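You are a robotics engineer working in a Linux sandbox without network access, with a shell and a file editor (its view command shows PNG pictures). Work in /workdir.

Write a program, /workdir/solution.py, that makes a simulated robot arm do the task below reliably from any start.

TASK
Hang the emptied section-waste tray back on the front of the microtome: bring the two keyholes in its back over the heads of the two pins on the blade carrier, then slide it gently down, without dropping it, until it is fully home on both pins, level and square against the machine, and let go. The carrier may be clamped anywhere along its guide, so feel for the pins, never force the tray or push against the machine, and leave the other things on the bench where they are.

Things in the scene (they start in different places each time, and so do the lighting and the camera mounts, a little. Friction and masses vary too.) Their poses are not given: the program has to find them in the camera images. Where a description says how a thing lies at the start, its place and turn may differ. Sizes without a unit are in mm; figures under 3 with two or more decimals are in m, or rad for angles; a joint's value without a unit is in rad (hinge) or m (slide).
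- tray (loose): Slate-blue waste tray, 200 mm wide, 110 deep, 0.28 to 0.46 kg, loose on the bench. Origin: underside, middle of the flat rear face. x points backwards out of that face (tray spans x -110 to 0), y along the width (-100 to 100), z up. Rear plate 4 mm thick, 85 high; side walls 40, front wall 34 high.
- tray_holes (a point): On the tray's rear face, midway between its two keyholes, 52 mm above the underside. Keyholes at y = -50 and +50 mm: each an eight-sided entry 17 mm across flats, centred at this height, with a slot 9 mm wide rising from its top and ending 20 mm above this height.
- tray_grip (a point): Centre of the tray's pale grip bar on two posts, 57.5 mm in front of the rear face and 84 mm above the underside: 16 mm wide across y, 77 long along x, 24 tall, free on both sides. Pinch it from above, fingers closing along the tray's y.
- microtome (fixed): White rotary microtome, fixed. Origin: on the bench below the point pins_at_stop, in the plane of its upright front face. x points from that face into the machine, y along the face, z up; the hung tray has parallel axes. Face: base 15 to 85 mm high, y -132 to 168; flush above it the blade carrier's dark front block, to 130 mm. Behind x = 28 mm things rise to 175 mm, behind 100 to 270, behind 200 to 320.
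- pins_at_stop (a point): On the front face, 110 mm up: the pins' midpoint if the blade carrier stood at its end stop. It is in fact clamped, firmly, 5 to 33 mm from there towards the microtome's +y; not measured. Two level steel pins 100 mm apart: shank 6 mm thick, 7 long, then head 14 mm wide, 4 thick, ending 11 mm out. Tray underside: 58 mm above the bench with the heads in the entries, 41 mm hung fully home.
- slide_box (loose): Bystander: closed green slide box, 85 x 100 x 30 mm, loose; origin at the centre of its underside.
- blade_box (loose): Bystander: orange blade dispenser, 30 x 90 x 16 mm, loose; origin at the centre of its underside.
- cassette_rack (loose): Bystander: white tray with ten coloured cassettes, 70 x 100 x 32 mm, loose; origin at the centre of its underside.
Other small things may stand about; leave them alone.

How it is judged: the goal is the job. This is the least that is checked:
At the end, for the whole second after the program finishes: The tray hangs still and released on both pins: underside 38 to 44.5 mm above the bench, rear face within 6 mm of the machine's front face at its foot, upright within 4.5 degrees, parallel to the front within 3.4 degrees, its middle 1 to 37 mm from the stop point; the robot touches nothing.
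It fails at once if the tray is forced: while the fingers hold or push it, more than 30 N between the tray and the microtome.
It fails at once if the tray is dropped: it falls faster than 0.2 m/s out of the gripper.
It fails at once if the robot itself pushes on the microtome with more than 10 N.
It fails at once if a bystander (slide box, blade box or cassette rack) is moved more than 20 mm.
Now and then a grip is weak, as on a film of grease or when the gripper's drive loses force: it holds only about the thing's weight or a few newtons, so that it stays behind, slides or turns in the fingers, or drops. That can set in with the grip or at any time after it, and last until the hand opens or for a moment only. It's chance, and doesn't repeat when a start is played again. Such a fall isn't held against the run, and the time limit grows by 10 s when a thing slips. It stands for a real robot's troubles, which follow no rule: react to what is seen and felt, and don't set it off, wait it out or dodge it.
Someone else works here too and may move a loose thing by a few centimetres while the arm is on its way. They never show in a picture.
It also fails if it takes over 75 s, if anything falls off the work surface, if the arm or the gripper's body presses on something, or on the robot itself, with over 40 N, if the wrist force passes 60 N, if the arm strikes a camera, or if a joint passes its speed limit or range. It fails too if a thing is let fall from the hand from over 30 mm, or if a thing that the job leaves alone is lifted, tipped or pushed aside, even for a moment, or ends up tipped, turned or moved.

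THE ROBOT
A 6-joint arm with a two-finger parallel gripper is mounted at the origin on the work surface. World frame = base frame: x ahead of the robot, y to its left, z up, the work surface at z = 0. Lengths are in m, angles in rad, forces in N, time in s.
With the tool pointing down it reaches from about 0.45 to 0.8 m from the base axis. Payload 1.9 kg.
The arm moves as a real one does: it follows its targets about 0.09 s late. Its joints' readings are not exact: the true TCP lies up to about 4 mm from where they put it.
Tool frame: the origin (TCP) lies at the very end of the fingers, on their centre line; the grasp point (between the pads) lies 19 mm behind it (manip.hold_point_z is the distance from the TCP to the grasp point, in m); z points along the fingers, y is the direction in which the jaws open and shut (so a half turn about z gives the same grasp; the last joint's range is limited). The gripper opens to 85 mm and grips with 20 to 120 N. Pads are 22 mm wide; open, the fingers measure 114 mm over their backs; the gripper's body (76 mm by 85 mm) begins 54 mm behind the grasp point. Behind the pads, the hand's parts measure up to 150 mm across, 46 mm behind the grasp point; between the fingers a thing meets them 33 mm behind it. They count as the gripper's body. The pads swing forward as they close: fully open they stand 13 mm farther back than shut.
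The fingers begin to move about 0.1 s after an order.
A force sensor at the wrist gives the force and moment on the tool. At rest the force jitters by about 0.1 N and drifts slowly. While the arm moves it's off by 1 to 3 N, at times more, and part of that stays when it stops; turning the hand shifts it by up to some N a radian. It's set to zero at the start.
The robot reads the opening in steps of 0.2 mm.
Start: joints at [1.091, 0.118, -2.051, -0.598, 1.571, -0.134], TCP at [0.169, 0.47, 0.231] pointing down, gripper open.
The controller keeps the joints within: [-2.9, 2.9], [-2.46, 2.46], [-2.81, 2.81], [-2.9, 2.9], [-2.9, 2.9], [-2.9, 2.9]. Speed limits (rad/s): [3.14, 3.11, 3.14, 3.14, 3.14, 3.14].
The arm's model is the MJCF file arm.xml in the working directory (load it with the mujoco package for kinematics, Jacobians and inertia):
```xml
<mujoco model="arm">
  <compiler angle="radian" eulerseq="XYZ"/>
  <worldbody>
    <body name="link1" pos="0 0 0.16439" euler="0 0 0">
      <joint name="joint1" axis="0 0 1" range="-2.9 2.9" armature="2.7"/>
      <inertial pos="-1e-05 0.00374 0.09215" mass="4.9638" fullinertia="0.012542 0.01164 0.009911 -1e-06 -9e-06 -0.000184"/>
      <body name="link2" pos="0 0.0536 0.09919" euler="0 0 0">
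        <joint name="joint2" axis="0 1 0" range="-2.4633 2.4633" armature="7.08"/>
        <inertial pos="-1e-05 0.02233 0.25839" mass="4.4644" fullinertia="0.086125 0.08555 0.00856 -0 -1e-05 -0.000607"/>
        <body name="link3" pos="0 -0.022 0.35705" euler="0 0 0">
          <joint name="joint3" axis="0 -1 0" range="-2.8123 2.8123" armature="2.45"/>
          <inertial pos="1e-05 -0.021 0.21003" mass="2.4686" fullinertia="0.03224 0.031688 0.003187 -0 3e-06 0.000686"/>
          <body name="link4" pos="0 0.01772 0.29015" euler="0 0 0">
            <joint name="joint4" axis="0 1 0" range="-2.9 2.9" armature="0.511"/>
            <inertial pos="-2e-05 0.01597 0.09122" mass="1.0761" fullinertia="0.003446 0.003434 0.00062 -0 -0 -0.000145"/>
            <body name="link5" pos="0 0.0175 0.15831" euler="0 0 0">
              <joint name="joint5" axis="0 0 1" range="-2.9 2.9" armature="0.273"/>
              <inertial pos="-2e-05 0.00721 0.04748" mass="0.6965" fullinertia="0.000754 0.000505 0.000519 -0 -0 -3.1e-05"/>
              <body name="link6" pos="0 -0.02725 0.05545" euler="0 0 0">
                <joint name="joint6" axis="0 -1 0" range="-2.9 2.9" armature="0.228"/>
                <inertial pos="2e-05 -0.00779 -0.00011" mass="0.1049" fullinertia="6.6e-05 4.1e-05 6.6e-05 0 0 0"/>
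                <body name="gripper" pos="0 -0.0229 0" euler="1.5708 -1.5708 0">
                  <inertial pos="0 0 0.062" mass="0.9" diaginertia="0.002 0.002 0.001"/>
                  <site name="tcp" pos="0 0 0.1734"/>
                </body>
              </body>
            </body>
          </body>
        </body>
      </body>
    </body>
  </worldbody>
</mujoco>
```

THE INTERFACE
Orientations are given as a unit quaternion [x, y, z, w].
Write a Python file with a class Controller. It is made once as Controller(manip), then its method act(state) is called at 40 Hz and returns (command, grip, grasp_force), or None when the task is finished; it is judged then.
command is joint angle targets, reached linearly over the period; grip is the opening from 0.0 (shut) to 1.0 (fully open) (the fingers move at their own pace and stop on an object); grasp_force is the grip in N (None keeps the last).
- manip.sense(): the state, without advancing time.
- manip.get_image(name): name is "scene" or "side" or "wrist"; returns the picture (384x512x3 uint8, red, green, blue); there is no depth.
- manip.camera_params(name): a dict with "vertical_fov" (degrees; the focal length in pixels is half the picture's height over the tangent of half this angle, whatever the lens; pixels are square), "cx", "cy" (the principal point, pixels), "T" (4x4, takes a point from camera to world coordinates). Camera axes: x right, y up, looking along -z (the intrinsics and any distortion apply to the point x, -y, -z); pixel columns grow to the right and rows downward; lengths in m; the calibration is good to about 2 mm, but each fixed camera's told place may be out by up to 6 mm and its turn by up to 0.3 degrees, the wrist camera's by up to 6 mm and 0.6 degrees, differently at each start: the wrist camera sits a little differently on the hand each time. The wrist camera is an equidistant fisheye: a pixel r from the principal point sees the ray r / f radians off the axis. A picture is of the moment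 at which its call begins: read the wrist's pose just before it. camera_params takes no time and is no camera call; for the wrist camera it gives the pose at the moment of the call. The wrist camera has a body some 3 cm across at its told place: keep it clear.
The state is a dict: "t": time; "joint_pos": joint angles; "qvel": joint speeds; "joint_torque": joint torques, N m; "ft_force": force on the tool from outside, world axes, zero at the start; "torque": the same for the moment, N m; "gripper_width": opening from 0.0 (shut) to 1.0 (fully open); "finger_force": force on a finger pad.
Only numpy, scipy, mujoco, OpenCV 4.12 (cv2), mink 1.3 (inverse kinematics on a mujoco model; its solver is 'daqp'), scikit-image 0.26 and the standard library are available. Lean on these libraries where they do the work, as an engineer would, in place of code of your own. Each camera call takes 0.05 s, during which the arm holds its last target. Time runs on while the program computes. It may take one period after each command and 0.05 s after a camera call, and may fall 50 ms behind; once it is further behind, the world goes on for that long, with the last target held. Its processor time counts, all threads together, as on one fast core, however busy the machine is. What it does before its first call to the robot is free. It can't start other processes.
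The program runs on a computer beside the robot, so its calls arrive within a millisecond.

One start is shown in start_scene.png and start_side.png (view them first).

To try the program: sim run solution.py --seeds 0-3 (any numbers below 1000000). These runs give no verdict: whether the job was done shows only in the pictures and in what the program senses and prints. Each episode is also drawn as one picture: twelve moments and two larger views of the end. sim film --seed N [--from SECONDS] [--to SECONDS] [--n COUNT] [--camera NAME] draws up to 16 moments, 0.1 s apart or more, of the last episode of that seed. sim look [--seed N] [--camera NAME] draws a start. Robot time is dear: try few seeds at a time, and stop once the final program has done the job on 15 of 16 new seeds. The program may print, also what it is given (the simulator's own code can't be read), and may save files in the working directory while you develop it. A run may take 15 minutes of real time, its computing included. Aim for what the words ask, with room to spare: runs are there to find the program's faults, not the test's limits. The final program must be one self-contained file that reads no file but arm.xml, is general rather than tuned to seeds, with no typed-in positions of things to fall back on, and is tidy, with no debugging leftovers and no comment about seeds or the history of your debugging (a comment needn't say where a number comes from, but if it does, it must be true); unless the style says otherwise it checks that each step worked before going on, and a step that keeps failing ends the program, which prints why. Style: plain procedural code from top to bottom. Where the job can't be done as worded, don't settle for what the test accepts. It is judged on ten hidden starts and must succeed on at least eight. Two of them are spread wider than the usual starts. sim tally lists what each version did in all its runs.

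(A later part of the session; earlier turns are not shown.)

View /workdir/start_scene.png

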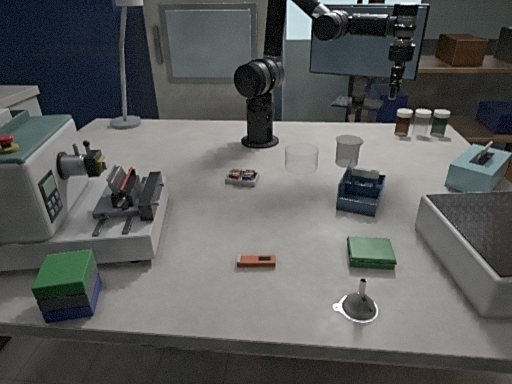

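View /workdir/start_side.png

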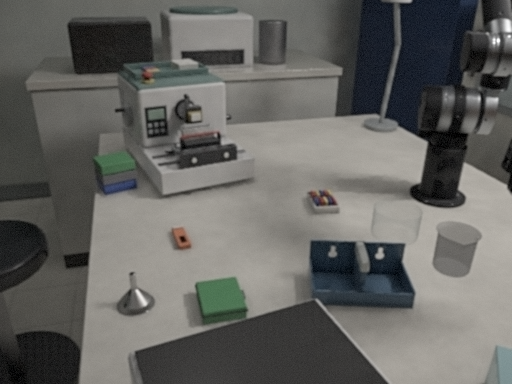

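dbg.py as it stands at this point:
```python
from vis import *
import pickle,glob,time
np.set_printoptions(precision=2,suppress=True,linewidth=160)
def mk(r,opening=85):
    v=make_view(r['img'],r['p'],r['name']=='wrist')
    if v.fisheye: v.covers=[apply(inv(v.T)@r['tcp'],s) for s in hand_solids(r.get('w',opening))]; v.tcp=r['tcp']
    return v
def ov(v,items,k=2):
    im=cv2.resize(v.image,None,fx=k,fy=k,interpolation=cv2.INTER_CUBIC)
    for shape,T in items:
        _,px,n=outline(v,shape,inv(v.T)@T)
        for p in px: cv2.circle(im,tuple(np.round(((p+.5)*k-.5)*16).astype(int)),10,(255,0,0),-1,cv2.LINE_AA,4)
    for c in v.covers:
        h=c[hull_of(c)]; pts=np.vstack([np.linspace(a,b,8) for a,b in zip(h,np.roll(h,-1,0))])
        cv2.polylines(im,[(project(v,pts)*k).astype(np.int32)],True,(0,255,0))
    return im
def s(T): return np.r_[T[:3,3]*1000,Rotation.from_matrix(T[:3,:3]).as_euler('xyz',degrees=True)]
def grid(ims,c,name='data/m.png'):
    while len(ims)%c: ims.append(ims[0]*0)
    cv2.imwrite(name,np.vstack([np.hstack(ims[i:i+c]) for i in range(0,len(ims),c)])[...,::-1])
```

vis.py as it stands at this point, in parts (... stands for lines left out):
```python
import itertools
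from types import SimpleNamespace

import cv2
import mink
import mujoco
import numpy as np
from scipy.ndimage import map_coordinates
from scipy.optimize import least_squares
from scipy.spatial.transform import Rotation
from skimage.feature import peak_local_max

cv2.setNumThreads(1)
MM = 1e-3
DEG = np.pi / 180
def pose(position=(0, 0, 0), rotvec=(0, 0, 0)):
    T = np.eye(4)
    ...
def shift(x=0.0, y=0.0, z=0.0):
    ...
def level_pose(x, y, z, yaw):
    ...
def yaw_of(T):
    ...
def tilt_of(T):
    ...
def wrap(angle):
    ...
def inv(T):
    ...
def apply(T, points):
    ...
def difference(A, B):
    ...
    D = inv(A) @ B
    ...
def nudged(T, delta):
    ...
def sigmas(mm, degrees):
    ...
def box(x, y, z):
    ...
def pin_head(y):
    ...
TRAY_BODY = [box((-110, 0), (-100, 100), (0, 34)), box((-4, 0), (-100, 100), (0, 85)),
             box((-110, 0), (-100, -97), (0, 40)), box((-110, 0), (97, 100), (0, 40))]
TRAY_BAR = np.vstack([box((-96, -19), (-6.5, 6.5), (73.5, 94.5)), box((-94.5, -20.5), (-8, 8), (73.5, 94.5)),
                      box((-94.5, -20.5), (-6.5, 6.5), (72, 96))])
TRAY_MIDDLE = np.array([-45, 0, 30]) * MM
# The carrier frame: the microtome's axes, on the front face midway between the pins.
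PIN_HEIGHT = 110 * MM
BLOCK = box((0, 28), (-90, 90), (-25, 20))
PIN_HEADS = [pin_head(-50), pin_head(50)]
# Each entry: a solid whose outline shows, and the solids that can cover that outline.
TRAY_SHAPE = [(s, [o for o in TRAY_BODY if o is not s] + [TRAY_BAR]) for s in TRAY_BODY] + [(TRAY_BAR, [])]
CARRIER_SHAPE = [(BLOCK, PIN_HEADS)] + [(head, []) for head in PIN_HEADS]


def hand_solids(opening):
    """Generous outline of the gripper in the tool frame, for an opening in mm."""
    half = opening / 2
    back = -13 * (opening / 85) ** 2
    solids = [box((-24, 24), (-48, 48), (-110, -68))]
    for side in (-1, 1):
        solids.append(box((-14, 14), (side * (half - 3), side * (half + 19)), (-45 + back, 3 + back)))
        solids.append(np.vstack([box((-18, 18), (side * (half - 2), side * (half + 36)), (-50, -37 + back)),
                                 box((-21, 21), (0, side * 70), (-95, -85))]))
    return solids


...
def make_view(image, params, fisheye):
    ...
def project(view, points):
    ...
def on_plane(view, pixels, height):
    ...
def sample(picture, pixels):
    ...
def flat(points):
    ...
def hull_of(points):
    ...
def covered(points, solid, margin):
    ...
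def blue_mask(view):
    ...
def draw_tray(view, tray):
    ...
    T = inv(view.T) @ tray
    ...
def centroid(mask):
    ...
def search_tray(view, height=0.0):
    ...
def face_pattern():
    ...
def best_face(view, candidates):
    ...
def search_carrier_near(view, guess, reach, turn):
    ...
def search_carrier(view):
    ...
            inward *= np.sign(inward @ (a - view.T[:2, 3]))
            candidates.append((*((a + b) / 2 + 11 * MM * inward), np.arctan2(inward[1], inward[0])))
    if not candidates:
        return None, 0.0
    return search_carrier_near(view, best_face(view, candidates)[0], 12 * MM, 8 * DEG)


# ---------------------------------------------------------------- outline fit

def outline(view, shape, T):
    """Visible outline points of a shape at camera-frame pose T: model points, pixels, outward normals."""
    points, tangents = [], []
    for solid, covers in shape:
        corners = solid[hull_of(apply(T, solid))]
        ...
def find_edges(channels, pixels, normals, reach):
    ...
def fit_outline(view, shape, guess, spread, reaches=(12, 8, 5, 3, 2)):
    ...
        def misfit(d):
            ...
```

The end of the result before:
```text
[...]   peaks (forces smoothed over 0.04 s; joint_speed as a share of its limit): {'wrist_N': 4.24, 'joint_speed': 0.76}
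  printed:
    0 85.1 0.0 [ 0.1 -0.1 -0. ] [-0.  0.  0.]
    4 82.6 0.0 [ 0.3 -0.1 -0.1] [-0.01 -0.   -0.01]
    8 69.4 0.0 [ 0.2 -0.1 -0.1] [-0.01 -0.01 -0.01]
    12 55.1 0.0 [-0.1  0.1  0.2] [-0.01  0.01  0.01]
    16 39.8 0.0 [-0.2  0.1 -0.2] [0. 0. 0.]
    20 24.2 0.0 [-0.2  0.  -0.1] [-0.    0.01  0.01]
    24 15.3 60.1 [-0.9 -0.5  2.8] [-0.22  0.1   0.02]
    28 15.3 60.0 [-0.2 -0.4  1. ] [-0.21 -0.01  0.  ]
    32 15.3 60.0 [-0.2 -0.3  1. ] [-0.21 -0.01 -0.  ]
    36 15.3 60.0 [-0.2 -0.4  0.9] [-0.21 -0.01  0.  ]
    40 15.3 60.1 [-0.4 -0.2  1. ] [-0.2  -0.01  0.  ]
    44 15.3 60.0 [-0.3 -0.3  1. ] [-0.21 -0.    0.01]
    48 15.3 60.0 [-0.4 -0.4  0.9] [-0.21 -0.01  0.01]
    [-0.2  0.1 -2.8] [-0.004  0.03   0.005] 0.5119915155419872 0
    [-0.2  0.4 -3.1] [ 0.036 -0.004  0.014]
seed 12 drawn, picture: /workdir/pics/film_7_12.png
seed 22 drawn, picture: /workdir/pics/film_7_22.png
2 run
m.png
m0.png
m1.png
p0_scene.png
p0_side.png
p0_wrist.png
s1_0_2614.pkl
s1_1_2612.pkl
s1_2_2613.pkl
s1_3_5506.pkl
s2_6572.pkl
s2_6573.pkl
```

```bash
cd /workdir; cat > t2.py <<'E'
from dbg import *
import sys
for n,f in enumerate(sorted(glob.glob('data/s2_*'))):
    ims=[]
    R=pickle.load(open(f,'rb')); print(f)
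    C0,_=search_carrier(mk(R[1])); T=None
    for r in R:
        if r['name']!='wrist': continue
        v=mk(r); it=[]
        if 'C' in r['tag']:
            C,sc=search_carrier_near(v,C0,.03,8*DEG)
            C,sh,H=fit_outline(v,CARRIER_SHAPE,C,sigmas(10,(1,1,10))); print('C',s(C),round(sc,2),round(sh,2),np.sqrt(np.diag(inv(H+1e-9*np.eye(6))))/sigmas(1,1)); it.append((CARRIER_SHAPE,C))
        if r['tag']=='T':
            if T is None: T,o=search_tray(v)
            T,sh,H=fit_outline(v,TRAY_SHAPE,T,sigmas(10,(1,1,10))); print('T',s(T),round(sh,2),np.sqrt(np.diag(inv(H)))/sigmas(1,1)); it.append((TRAY_SHAPE,T)); G=inv(v.tcp)@T
        if 'H' in r['tag']:
            T,sh,H=fit_outline(v,TRAY_SHAPE,v.tcp@G,sigmas(3,1)); print('H',s(inv(v.tcp)@T),round(sh,2),np.sqrt(np.diag(inv(H)))/sigmas(1,1)); it.append((TRAY_SHAPE,T))
        ims.append(ov(v,it))
    grid([cv2.resize(i,None,fx=.66,fy=.66,interpolation=cv2.INTER_AREA) for i in ims],3,f'data/m{n}.png')
E
python t2.py
```

View /workdir/data/m0.png

View /workdir/data/m1.png

```text
data/s2_6572.pkl
C [ 659.04 -104.19  106.44  -13.58   -6.99  -86.55] 0.73 0.76 [0.31 0.64 0.89 1.65 0.44 0.35]
C [ 654.82 -100.89  107.22    0.25  -10.11  -85.31] 0.48 0.79 [0.09 0.49 1.27 1.14 0.35 0.13]
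C [ 656.32 -100.83  110.99    0.08    0.87  -85.63] 0.92 0.83 [0.64 0.53 0.75 0.66 0.81 0.49]
C [ 655.5  -101.51  110.72    0.39    1.57  -85.31] 0.89 0.83 [0.45 0.56 0.81 0.87 0.57 0.44]
C [654.05 -98.56 126.77   0.14   8.88 -85.28] 0.86 0.71 [0.81 0.77 1.46 1.56 0.94 0.74]
C [ 661.71 -111.13   92.26   -0.02    8.4   -85.5 ] 0.87 0.77 [ 7.76  1.02 17.05 22.08  1.77 11.54]
C [661.91 -95.65 122.3  -14.5    4.67 -90.53] 0.81 0.56 [0.7  0.99 1.63 1.44 0.81 0.59]
T [661.8  172.66 -10.59  -1.67   1.66  29.39] 0.9 [0.42 0.36 0.97 0.24 0.31 0.12]
T [658.81 171.09 -10.19  -1.65   3.83  29.33] 0.83 [0.23 0.3  0.6  0.22 0.18 0.08]
T [654.21 169.92  -8.85  -1.34   6.56  29.38] 0.87 [0.14 0.32 0.62 0.22 0.11 0.04]
H [ 54.37   3.77  69.64 178.53  -1.99  -0.59] 0.44 [0.17 0.18 0.38 0.19 0.15 0.07]
H [ 50.83   3.65  71.01 178.73  -4.29  -0.5 ] 0.42 [0.23 0.27 0.52 0.23 0.18 0.08]
C [ 658.2  -107.37  110.      0.      0.    -93.86] 0.49 0.0 [31622776.6  31622776.6  31622776.6   1811851.64  1811851.64  1811851.64]
H [ 47.3    3.8   72.08 178.9   -6.61  -0.44] 0.75 [0.21 0.36 0.74 0.29 0.16 0.05]
C [656.03 -98.51 110.25  -0.98   3.2  -85.46] 0.63 0.75 [0.13 0.39 0.3  0.44 0.31 0.14]
H [ 47.45   4.09  72.07 178.79  -6.8   -0.21] 0.77 [0.15 0.29 0.58 0.24 0.14 0.06]
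data/s2_6573.pkl
C [489.26 -59.51 114.12  -0.81   2.54 -97.4 ] 0.74 0.89 [0.3  0.41 0.93 1.22 0.46 0.36]
C [488.52 -61.74 112.     0.04 -10.86 -97.29] 0.49 0.77 [0.1  0.5  1.57 1.73 0.33 0.19]
C [491.48 -55.51 117.14  -0.08  -0.07 -97.49] 0.9 0.73 [0.83 0.56 1.07 0.89 0.81 0.6 ]
C [491.35 -56.95 116.24  -0.07   1.28 -97.39] 0.9 0.75 [0.49 0.87 0.94 1.24 0.63 0.61]
C [489.62 -54.67 114.74  -0.1   -0.37 -97.4 ] 0.86 0.8 [0.53 0.47 1.17 1.22 0.62 0.42]
C [486.65 -59.54 110.12   0.21   7.15 -97.28] 0.85 0.76 [ 4.82  1.39 10.73 12.74  1.3   6.35]
C [488.9  -54.15 118.74   0.66  -0.56 -97.24] 0.89 0.82 [0.8  0.62 1.1  1.08 0.8  0.59]
T [561.2  256.51  -5.18  -0.99   2.23 -98.72] 0.94 [0.16 0.31 0.78 0.25 0.23 0.1 ]
T [561.71 258.82  -4.15  -0.95   3.71 -98.71] 0.86 [0.11 0.29 0.56 0.24 0.15 0.07]
T [562.48 263.9   -3.67  -0.79   6.79 -98.71] 0.85 [0.07 0.25 0.49 0.18 0.09 0.04]
H [ 46.76   1.98  67.48 179.4   -6.76  -0.03] 0.84 [0.07 0.3  0.62 0.26 0.09 0.04]
H [ 46.82   1.64  66.95 179.62  -6.77  -0.04] 0.84 [0.07 0.33 0.71 0.3  0.09 0.04]
C [483.33 -48.99 110.37   0.4    0.08 -89.32] 0.36 0.2 [0.57 1.3  1.18 1.82 1.57 0.52]
H [ 40.27   1.53  66.41 179.65  -8.32  -0.  ] 0.75 [0.08 0.3  0.63 0.28 0.18 0.06]
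C [489.26 -58.04 113.49   0.2   -0.73 -97.32] 0.69 0.83 [0.14 0.73 0.47 1.05 0.38 0.18]
H [ 46.78   2.33  66.69 179.23  -6.53  -0.24] 0.78 [0.09 0.3  0.57 0.24 0.13 0.06]
```

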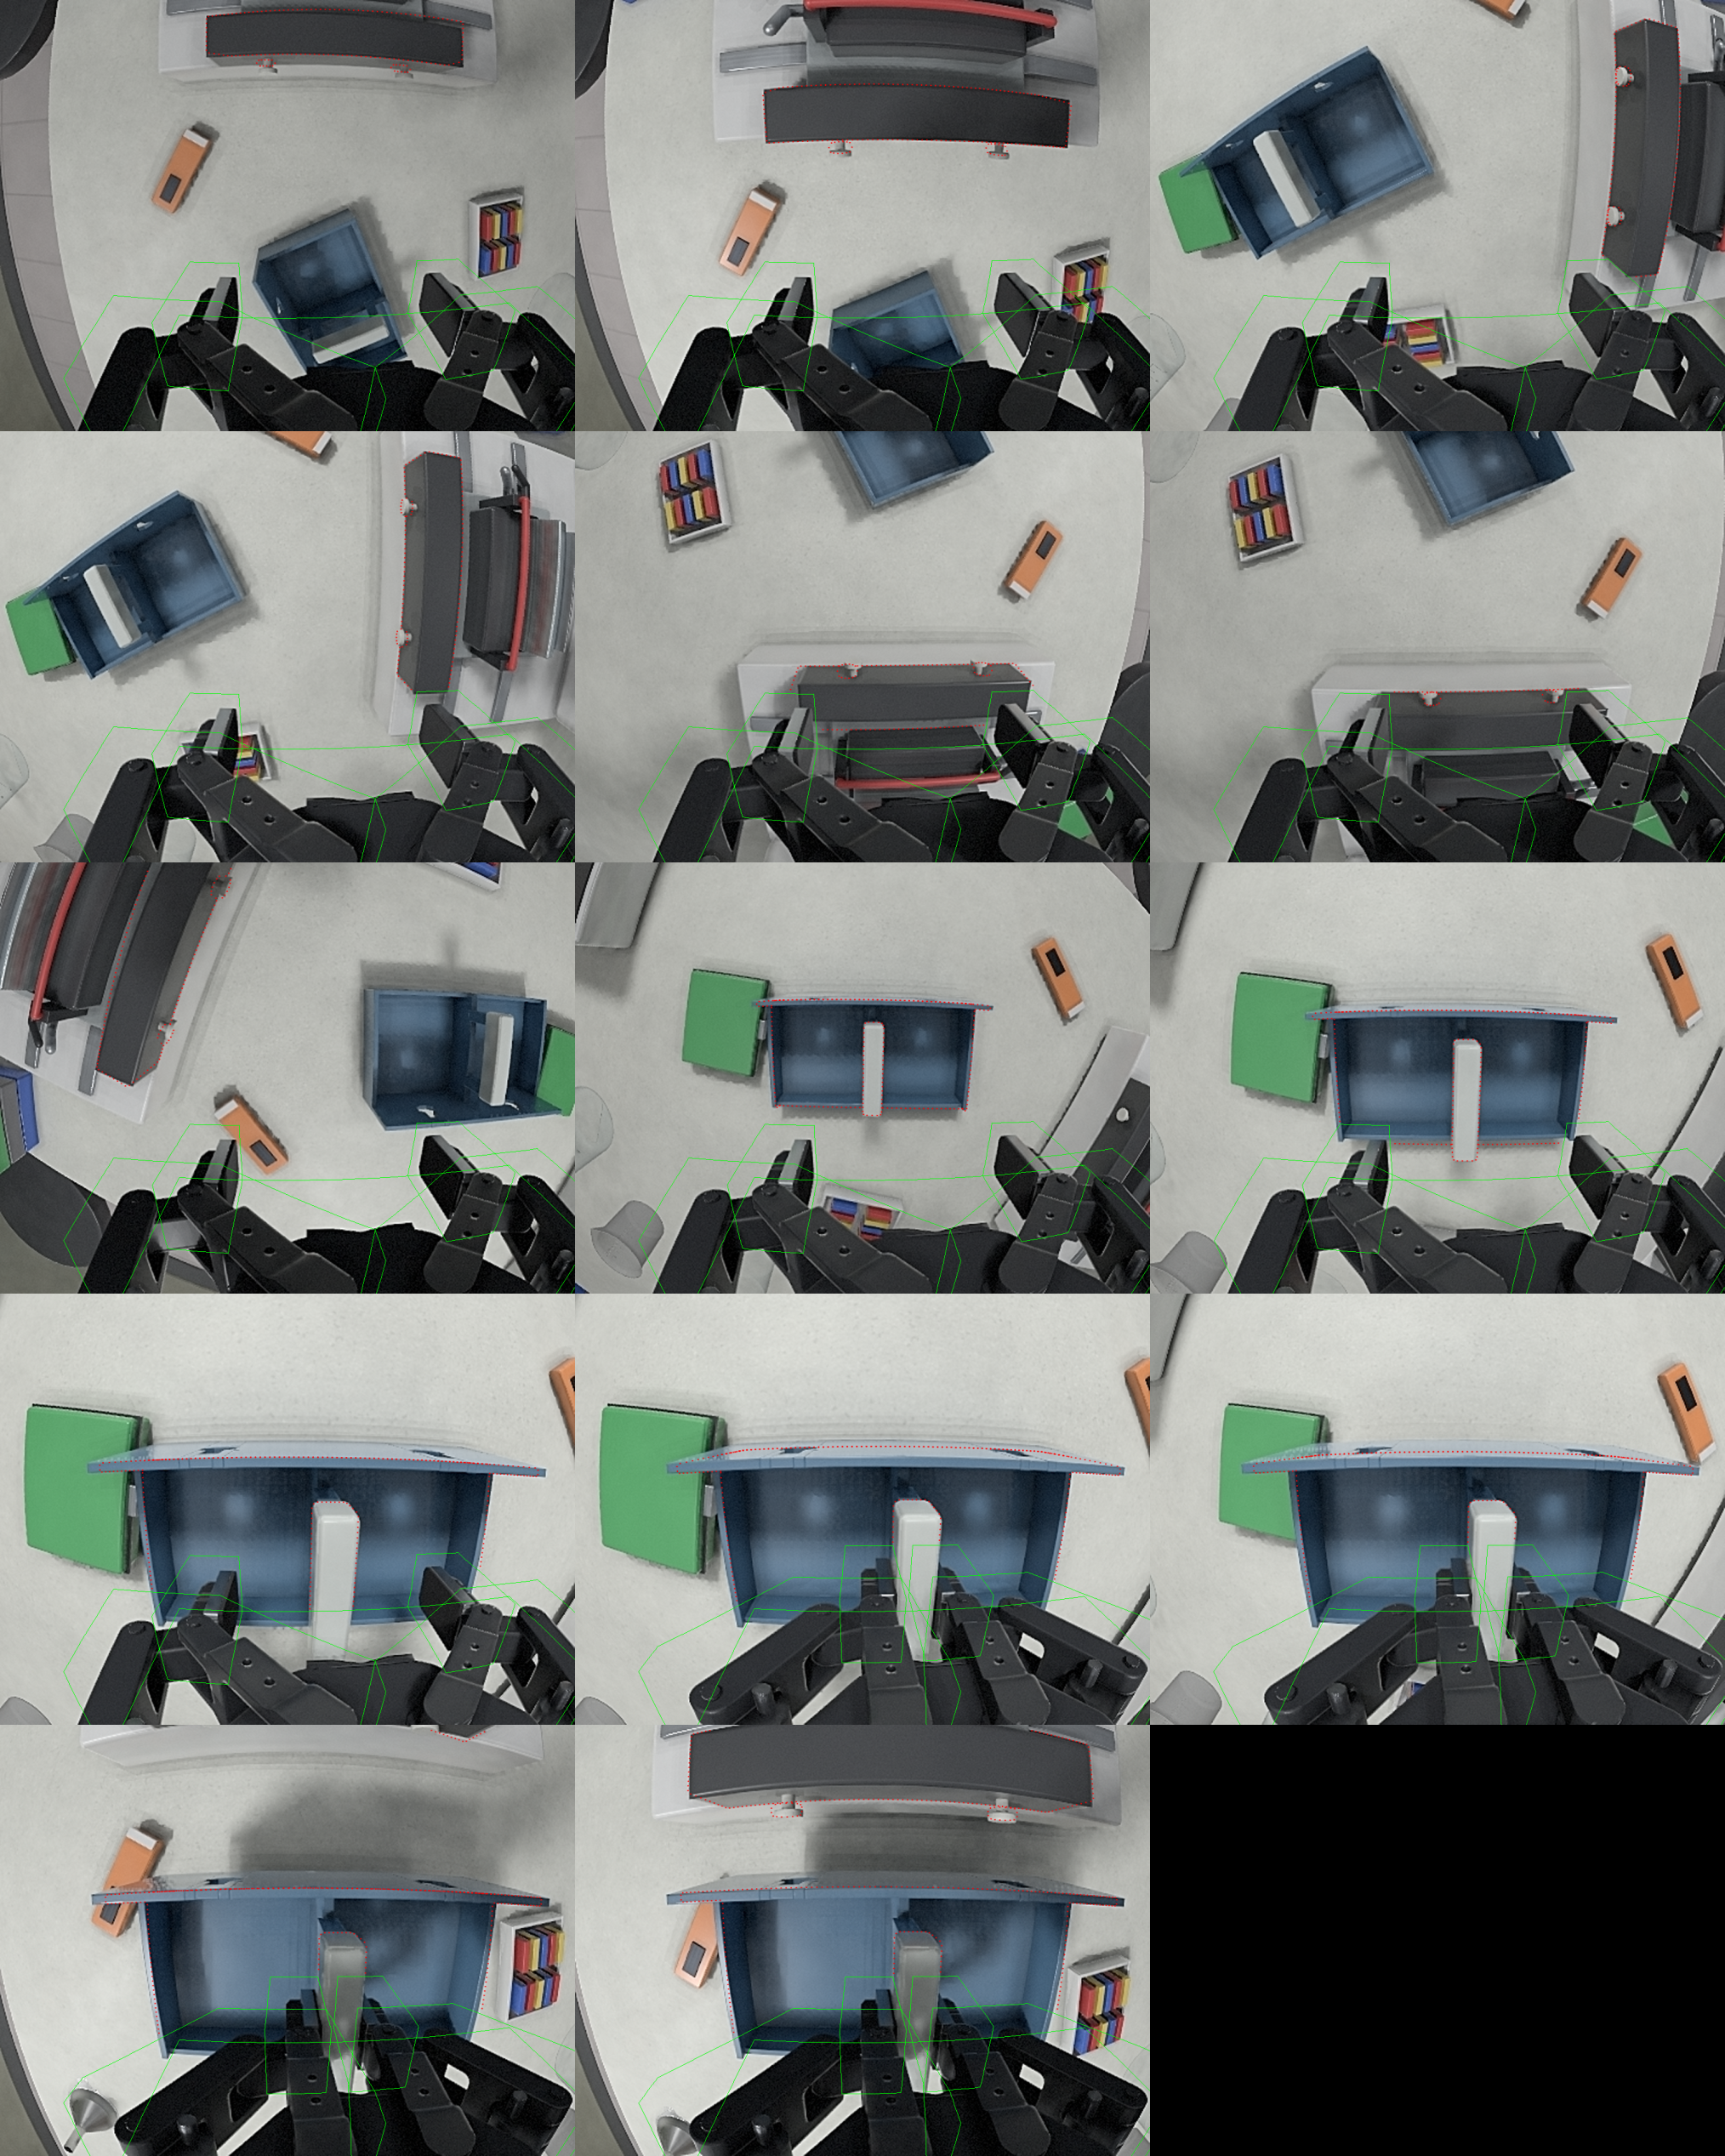

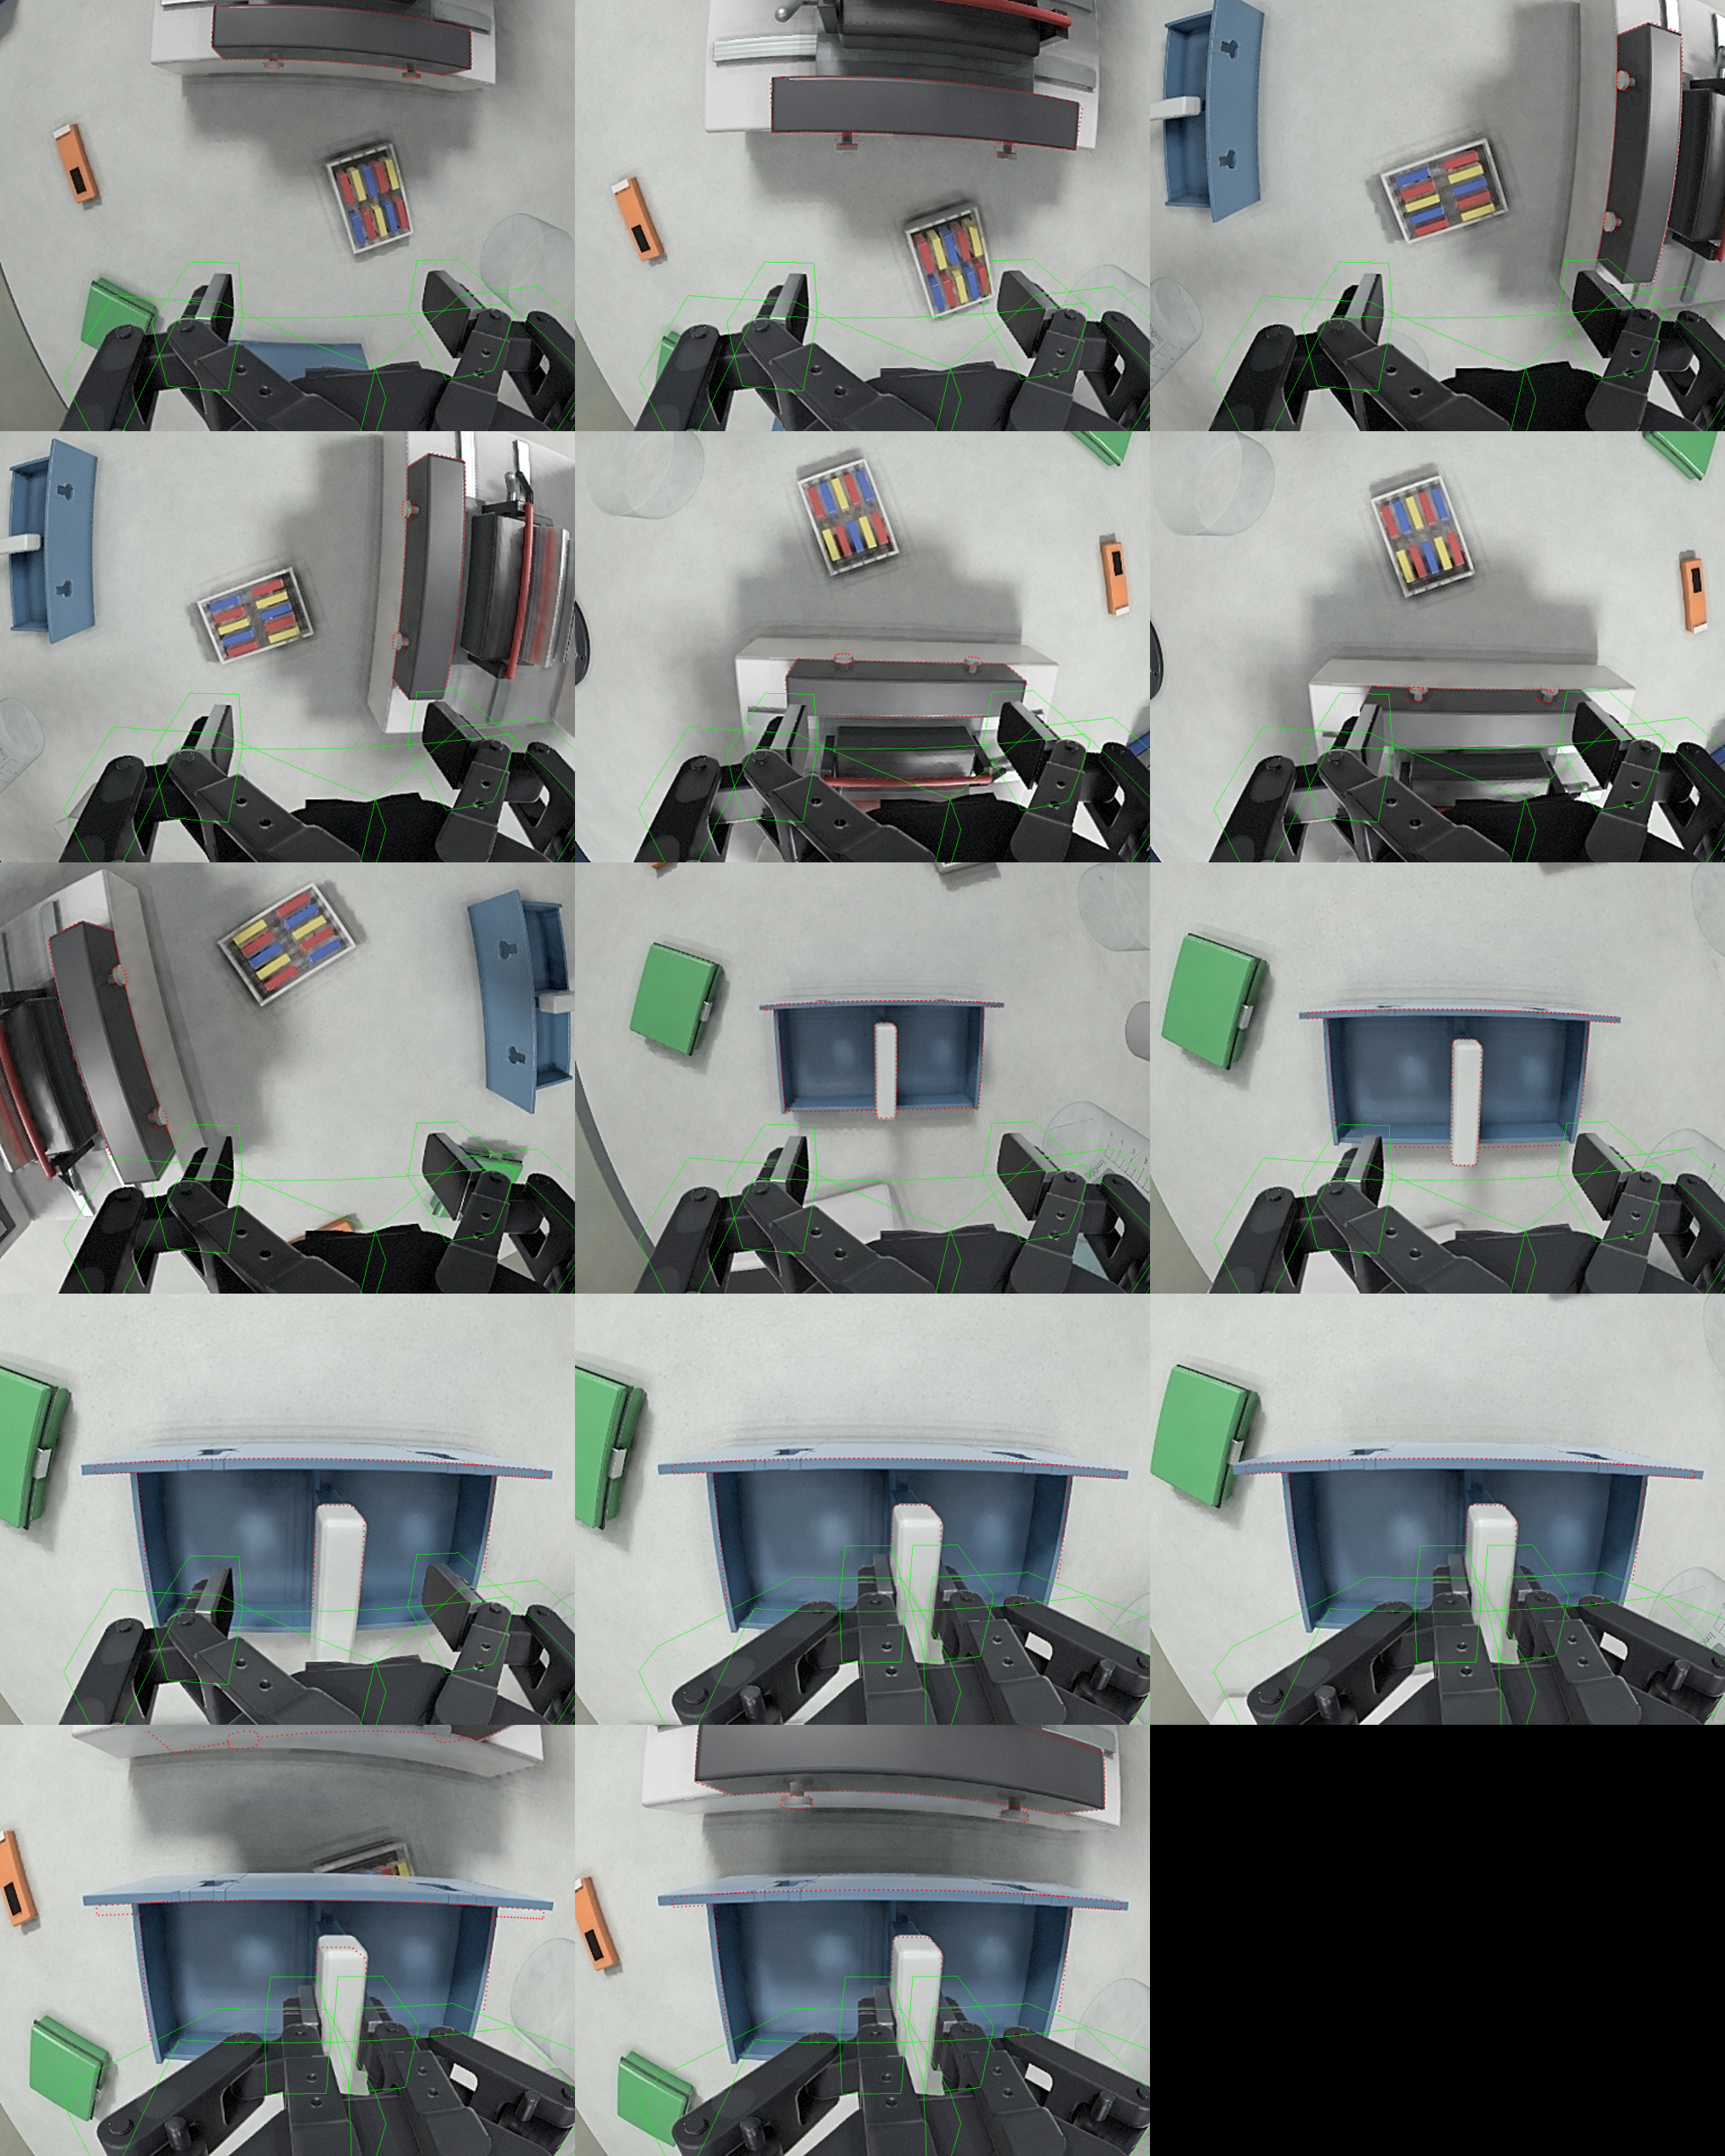

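```bash
cd /workdir; python - <<'E'
s=open('vis.py').read()
a=s.index("# Each entry: a solid whose outline shows"); b=s.index("def hand_solids")
s=s[:a]+'''

def mirrored(*paths):
    """Points every 4 mm, with their directions, along paths given in mm and their mirror images in y."""
    points, tangents = [], []
    for path in paths:
        for side in (-1, 1):
            corners = np.array(path) * (1, side, 1) * MM
            for a, b in zip(corners, corners[1:]):
                n = int(np.ceil(np.linalg.norm(b - a) / (4 * MM)))
                points.append(a + (np.arange(n)[:, None] + 0.5) / n * (b - a))
                tangents.append(np.tile(b - a, (n, 1)))
    return np.vstack(points), np.vstack(tangents)


# A shape has sharp edges, boxes that can hide them, and rounded parts of which only the outline shows.
TRAY_SHAPE = SimpleNamespace(
    edges=mirrored([(0, 0, 85), (0, 100, 85), (0, 100, 0), (0, 0, 0)],
                   [(-4, 0, 85), (-4, 100, 85), (-4, 100, 40), (-110, 100, 40), (-110, 100, 0), (-110, 0, 0)],
                   [(0, 100, 85), (-4, 100, 85)], [(0, 100, 0), (-110, 100, 0)],
                   [(-4, 97, 40), (-110, 97, 40)], [(-110, 0, 34), (-110, 97, 34)], [(-107, 0, 34), (-107, 97, 34)]),
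    boxes=TRAY_BODY, rounded=[TRAY_BAR])
CARRIER_SHAPE = SimpleNamespace(
    edges=mirrored([(0, 0, 20), (0, 90, 20), (0, 90, -25), (0, 0, -25)],
                   [(28, 0, 20), (28, 90, 20), (0, 90, 20)]),
    boxes=[BLOCK], rounded=PIN_HEADS)


'''+s[b:]
a=s.index("# ---------------------------------------------------------------- outline fit")
s=s[:a]+'''# ---------------------------------------------------------------- edge fit

def behind(points, eye, solid):
    """Which points are hidden from the eye by a box."""
    low, high = solid.min(axis=0) + 0.1 * MM, solid.max(axis=0) - 0.1 * MM
    ray = points - eye + 1e-12
    a, b = (low - eye) / ray, (high - eye) / ray
    return np.minimum(a, b).max(axis=1) < np.minimum(np.maximum(a, b).min(axis=1), 1)


def visible_edges(view, shape, T):
    """Edge points of a shape at camera-frame pose T that show: model points, pixels, normals in the picture."""
    points, tangents = shape.edges
    for solid in shape.rounded:
        keep = ~covered(apply(T, points), apply(T, solid), 0.005)
        corners = solid[hull_of(apply(T, solid))]
        along = np.roll(corners, -1, axis=0) - corners
        counts = np.ceil(np.linalg.norm(along, axis=1) / (3 * MM)).astype(int)
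        edge = np.repeat(np.arange(len(corners)), counts)
        share = np.concatenate([(np.arange(n) + 0.5) / n for n in counts])
        points = np.vstack([points[keep], corners[edge] + share[:, None] * along[edge]])
        tangents = np.vstack([tangents[keep], along[edge]])
    tangents = tangents / np.linalg.norm(tangents, axis=1, keepdims=True)
    pixels = project(view, apply(T, points))
    direction = project(view, apply(T, points + MM * tangents)) - pixels
    length = np.linalg.norm(direction, axis=1)
    keep = (length > 0.25) & np.all((pixels > 4) & (pixels < np.array(view.image.shape[1::-1]) - 5), axis=1)
    for solid in shape.boxes:
        keep &= ~behind(points, inv(T)[:3, 3], solid)
    for solid in view.covers:
        keep &= ~covered(apply(T, points), solid, 0.01)
    return points[keep], pixels[keep], (direction[:, ::-1] * (-1, 1))[keep] / length[keep, None]


def edge_profiles(view, shape, T, reach):
    """Visible edge points, their pixels and normals, and the edge strength at half-pixel steps along each normal."""
    points, pixels, normals = visible_edges(view, shape, T)
    r, g, b = cv2.split(cv2.GaussianBlur(view.image.astype(np.float32), (0, 0), 0.7))
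    line = pixels[:, None] + np.arange(-reach - 0.5, reach + 0.6, 0.5)[:, None] * normals[:, None]
    profiles = np.array([sample(channel, line) for channel in ((r + g + b) / 3, b - r)])
    return points, pixels, normals, np.linalg.norm(profiles[..., 2:] - profiles[..., :-2], axis=0)


def normal_motion(view, T, points, normals):
    """Pixels that each edge point moves along its normal per unit change of the pose T."""
    here = project(view, apply(T, points))
    return np.stack([np.sum((project(view, apply(nudged(T, d), points)) - here) * normals, axis=1) / 1e-5
                     for d in 1e-5 * np.eye(6)], axis=1)


def best_alignment(view, shape, T, spread, reach=24):
    """Sample pose changes of about `spread`, narrowing in on the one that puts most of the shape on edges."""
    points, _, normals, strength = edge_profiles(view, shape, T, reach)
    if len(points) < 30:
        return np.zeros(6)
    motion = normal_motion(view, T, points, normals) * spread
    strength = strength ** 2 / (strength ** 2 + 10 ** 2)
    random = np.random.default_rng(0)
    trials = random.normal(size=(3000, 6))
    for blur in (3, 2.5, 2, 1.5, 1, 1):
        steps = np.clip(np.round(2 * (trials @ motion.T + reach)).astype(int), 0, 4 * reach)
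        score = gaussian_filter1d(strength, blur, axis=1)[np.arange(len(points)), steps].mean(axis=1)
        elite = trials[np.argsort(0.004 * np.sum(trials ** 2, axis=1) - score)[:30]]
        step = np.linalg.cholesky(inv(motion.T @ motion / len(points) / (blur / 3) ** 2 + 4 * np.eye(6)))
        trials = np.vstack([elite, np.repeat(elite, 25, axis=0) + random.normal(size=(750, 6)) @ step.T])
    return elite[0] * spread


def match_edges(view, shape, T, reach):
    """Model points with the nearest edge found in the picture and its normal, and the share that found one."""
    points, pixels, normals, strength = edge_profiles(view, shape, T, reach)
    steps = np.arange(-reach, reach + 0.1, 0.5)
    before, top, after = strength[:, :-2], strength[:, 1:-1], strength[:, 2:]
    merit = (top > np.maximum(np.maximum(before, after), 4)) * top * np.exp(-2 * (steps[1:-1] / reach) ** 2)
    offsets = steps[1:-1] + 0.25 * (before - after) / np.minimum(before - 2 * top + after, -1e-6)
    found = merit.any(axis=1)
    edges = pixels + offsets[np.arange(len(points)), merit.argmax(axis=1), None] * normals
    return SimpleNamespace(points=points[found], edges=edges[found], normals=normals[found], tried=len(points))


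def edge_errors(view, match, T):
    return np.sum((project(view, apply(T, match.points)) - match.edges) * match.normals, axis=1)


def softened(errors):
    """Residuals whose squares are a Cauchy loss, so that stray edges count little."""
    return np.sign(errors) * 0.5 * np.sqrt(np.log1p((errors / 0.5) ** 2))


def fit_shape(view, shape, guess, spread):
    """World pose of a shape believed to be within `spread` of a guess, and the share of its edges seen there."""
    start = inv(view.T) @ guess
    delta = best_alignment(view, shape, start, spread)
    for reach in (3, 2):
        match = match_edges(view, shape, nudged(start, delta), reach)
        if len(match.points) < 30:
            return guess, 0.0
        delta = least_squares(lambda d: np.r_[softened(edge_errors(view, match, nudged(start, d))), 2 * d / spread],
                              delta, x_scale=spread, max_nfev=8).x
    return nudged(guess, delta), np.sum(np.abs(edge_errors(view, match, nudged(start, delta))) < 1) / match.tried
'''
s=s.replace("from scipy.ndimage import map_coordinates","from scipy.ndimage import gaussian_filter1d, map_coordinates")
open('vis.py','w').write(s)
s=open('dbg.py').read().replace('outline(','visible_edges(');open('dbg.py','w').write(s)
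E
cat > t2.py <<'E'
from dbg import *
import sys
out=[]
for n,f in enumerate(sorted(glob.glob('data/s2_*'))):
    ims=[]; obs=[]
    R=pickle.load(open(f,'rb')); print(f)
    C0,_=search_carrier(mk(R[1])); T=None
    for r in R:
        if r['name']!='wrist': continue
        v=mk(r); it=[]
        if 'C' in r['tag']:
            C,sc=search_carrier_near(v,C0,.03,8*DEG); t=time.time()
            C,sh=fit_shape(v,CARRIER_SHAPE,C,sigmas(5,(.5,.5,2))); print('C',s(C),round(sc,2),round(sh,2),round(time.time()-t,2)); it.append((CARRIER_SHAPE,C)); obs.append((r,'C' if r['tag']=='C' else 'HC',C,sh))
        if r['tag']=='T':
            if T is None: T,o=search_tray(v)
            T=level_pose(*T[:3,3],yaw_of(T))
            T,sh=fit_shape(v,TRAY_SHAPE,T,sigmas(5,(.5,.5,3))); print('T',s(T),round(sh,2)); it.append((TRAY_SHAPE,T)); G=inv(v.tcp)@T; obs.append((r,'T',T,sh))
        if 'H' in r['tag']:
            T,sh=fit_shape(v,TRAY_SHAPE,v.tcp@G,sigmas(3,.5)); print('H',s(inv(v.tcp)@T),round(sh,2)); it.append((TRAY_SHAPE,T)); obs.append((r,'H',T,sh))
        ims.append(ov(v,it,3))
    grid([ims[i] for i in (2,-1)],1,f'data/m{n}.png'); out.append(obs)
pickle.dump(out,open('data/obs.pkl','wb'))
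E
python t2.py
```

View /workdir/data/m0.png

```text
data/s2_6572.pkl
C [654.57 -97.88 109.15  -0.02  -0.42 -85.38] 0.73 0.82 0.15
C [662.15 -97.49 120.02   0.02  -0.09 -85.23] 0.48 0.69 0.12
C [ 656.22 -100.53  111.03    0.05    0.08  -85.66] 0.92 0.75 0.15
C [ 655.53 -101.06  111.41    0.08    0.27  -85.43] 0.89 0.72 0.13
C [ 658.35 -100.33  111.41   -0.04    0.33  -85.6 ] 0.86 0.64 0.1
C [ 658.56 -100.57  107.75    0.01   -0.34  -85.53] 0.87 0.72 0.1
C [657.36 -97.91 110.75  -0.05   0.28 -85.36] 0.81 0.65 0.12
T [663.71 176.49  -4.36  -0.17  -0.36  29.27] 0.88
T [663.66 176.69  -3.38  -0.26  -0.47  29.38] 0.86
T [663.12 177.24  -2.16  -0.27  -0.46  29.37] 0.85
H [ 58.99   1.25  64.67 179.73   0.54  -0.38] 0.81
H [ 58.97   1.36  64.34 179.62   0.5   -0.4 ] 0.88
C [ 658.2  -107.37  110.      0.      0.    -93.86] 0.49 0.0 0.02
H [ 58.87   1.87  64.67 179.37   0.44  -0.39] 0.85
C [655.2  -96.84 109.19  -0.05  -0.78 -85.33] 0.63 0.8 0.12
H [ 58.84   1.82  64.56 179.4    0.39  -0.39] 0.86
data/s2_6573.pkl
C [489.22 -58.92 114.61   0.     0.41 -97.34] 0.74 0.84 0.14
C [478.16 -57.3  119.76   0.07  -0.06 -97.  ] 0.49 0.57 0.13
C [492.1  -56.85 115.25   0.11   0.14 -97.67] 0.9 0.85 0.12
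C [491.83 -57.23 114.2    0.01   0.12 -97.5 ] 0.9 0.72 0.13
C [489.5  -55.03 114.23   0.01   0.08 -97.34] 0.86 0.81 0.11
C [489.69 -55.77 113.3   -0.02   0.19 -97.51] 0.85 0.74 0.11
C [488.13 -55.55 116.45   0.03   0.07 -97.69] 0.89 0.78 0.14
T [562.85 252.97   0.51   0.27   0.29 -98.8 ] 0.86
T [563.06 253.76   1.29   0.29   0.71 -98.72] 0.81
T [562.63 253.73   2.38   0.05   0.64 -98.76] 0.84
H [  56.71    0.2    60.73 -179.92   -0.73    0.05] 0.85
H [  57.42    0.11   59.98 -179.94   -0.33    0.05] 0.78
C [486.3  -51.18 110.     0.     0.   -93.81] 0.36 0.0 0.03
H [  57.84    0.04   59.78 -179.96   -0.1     0.02] 0.81
C [488.42 -57.98 111.98  -0.    -0.66 -97.35] 0.69 0.87 0.09
H [  57.66    0.07   59.88 -179.96   -0.22    0.07] 0.75
```

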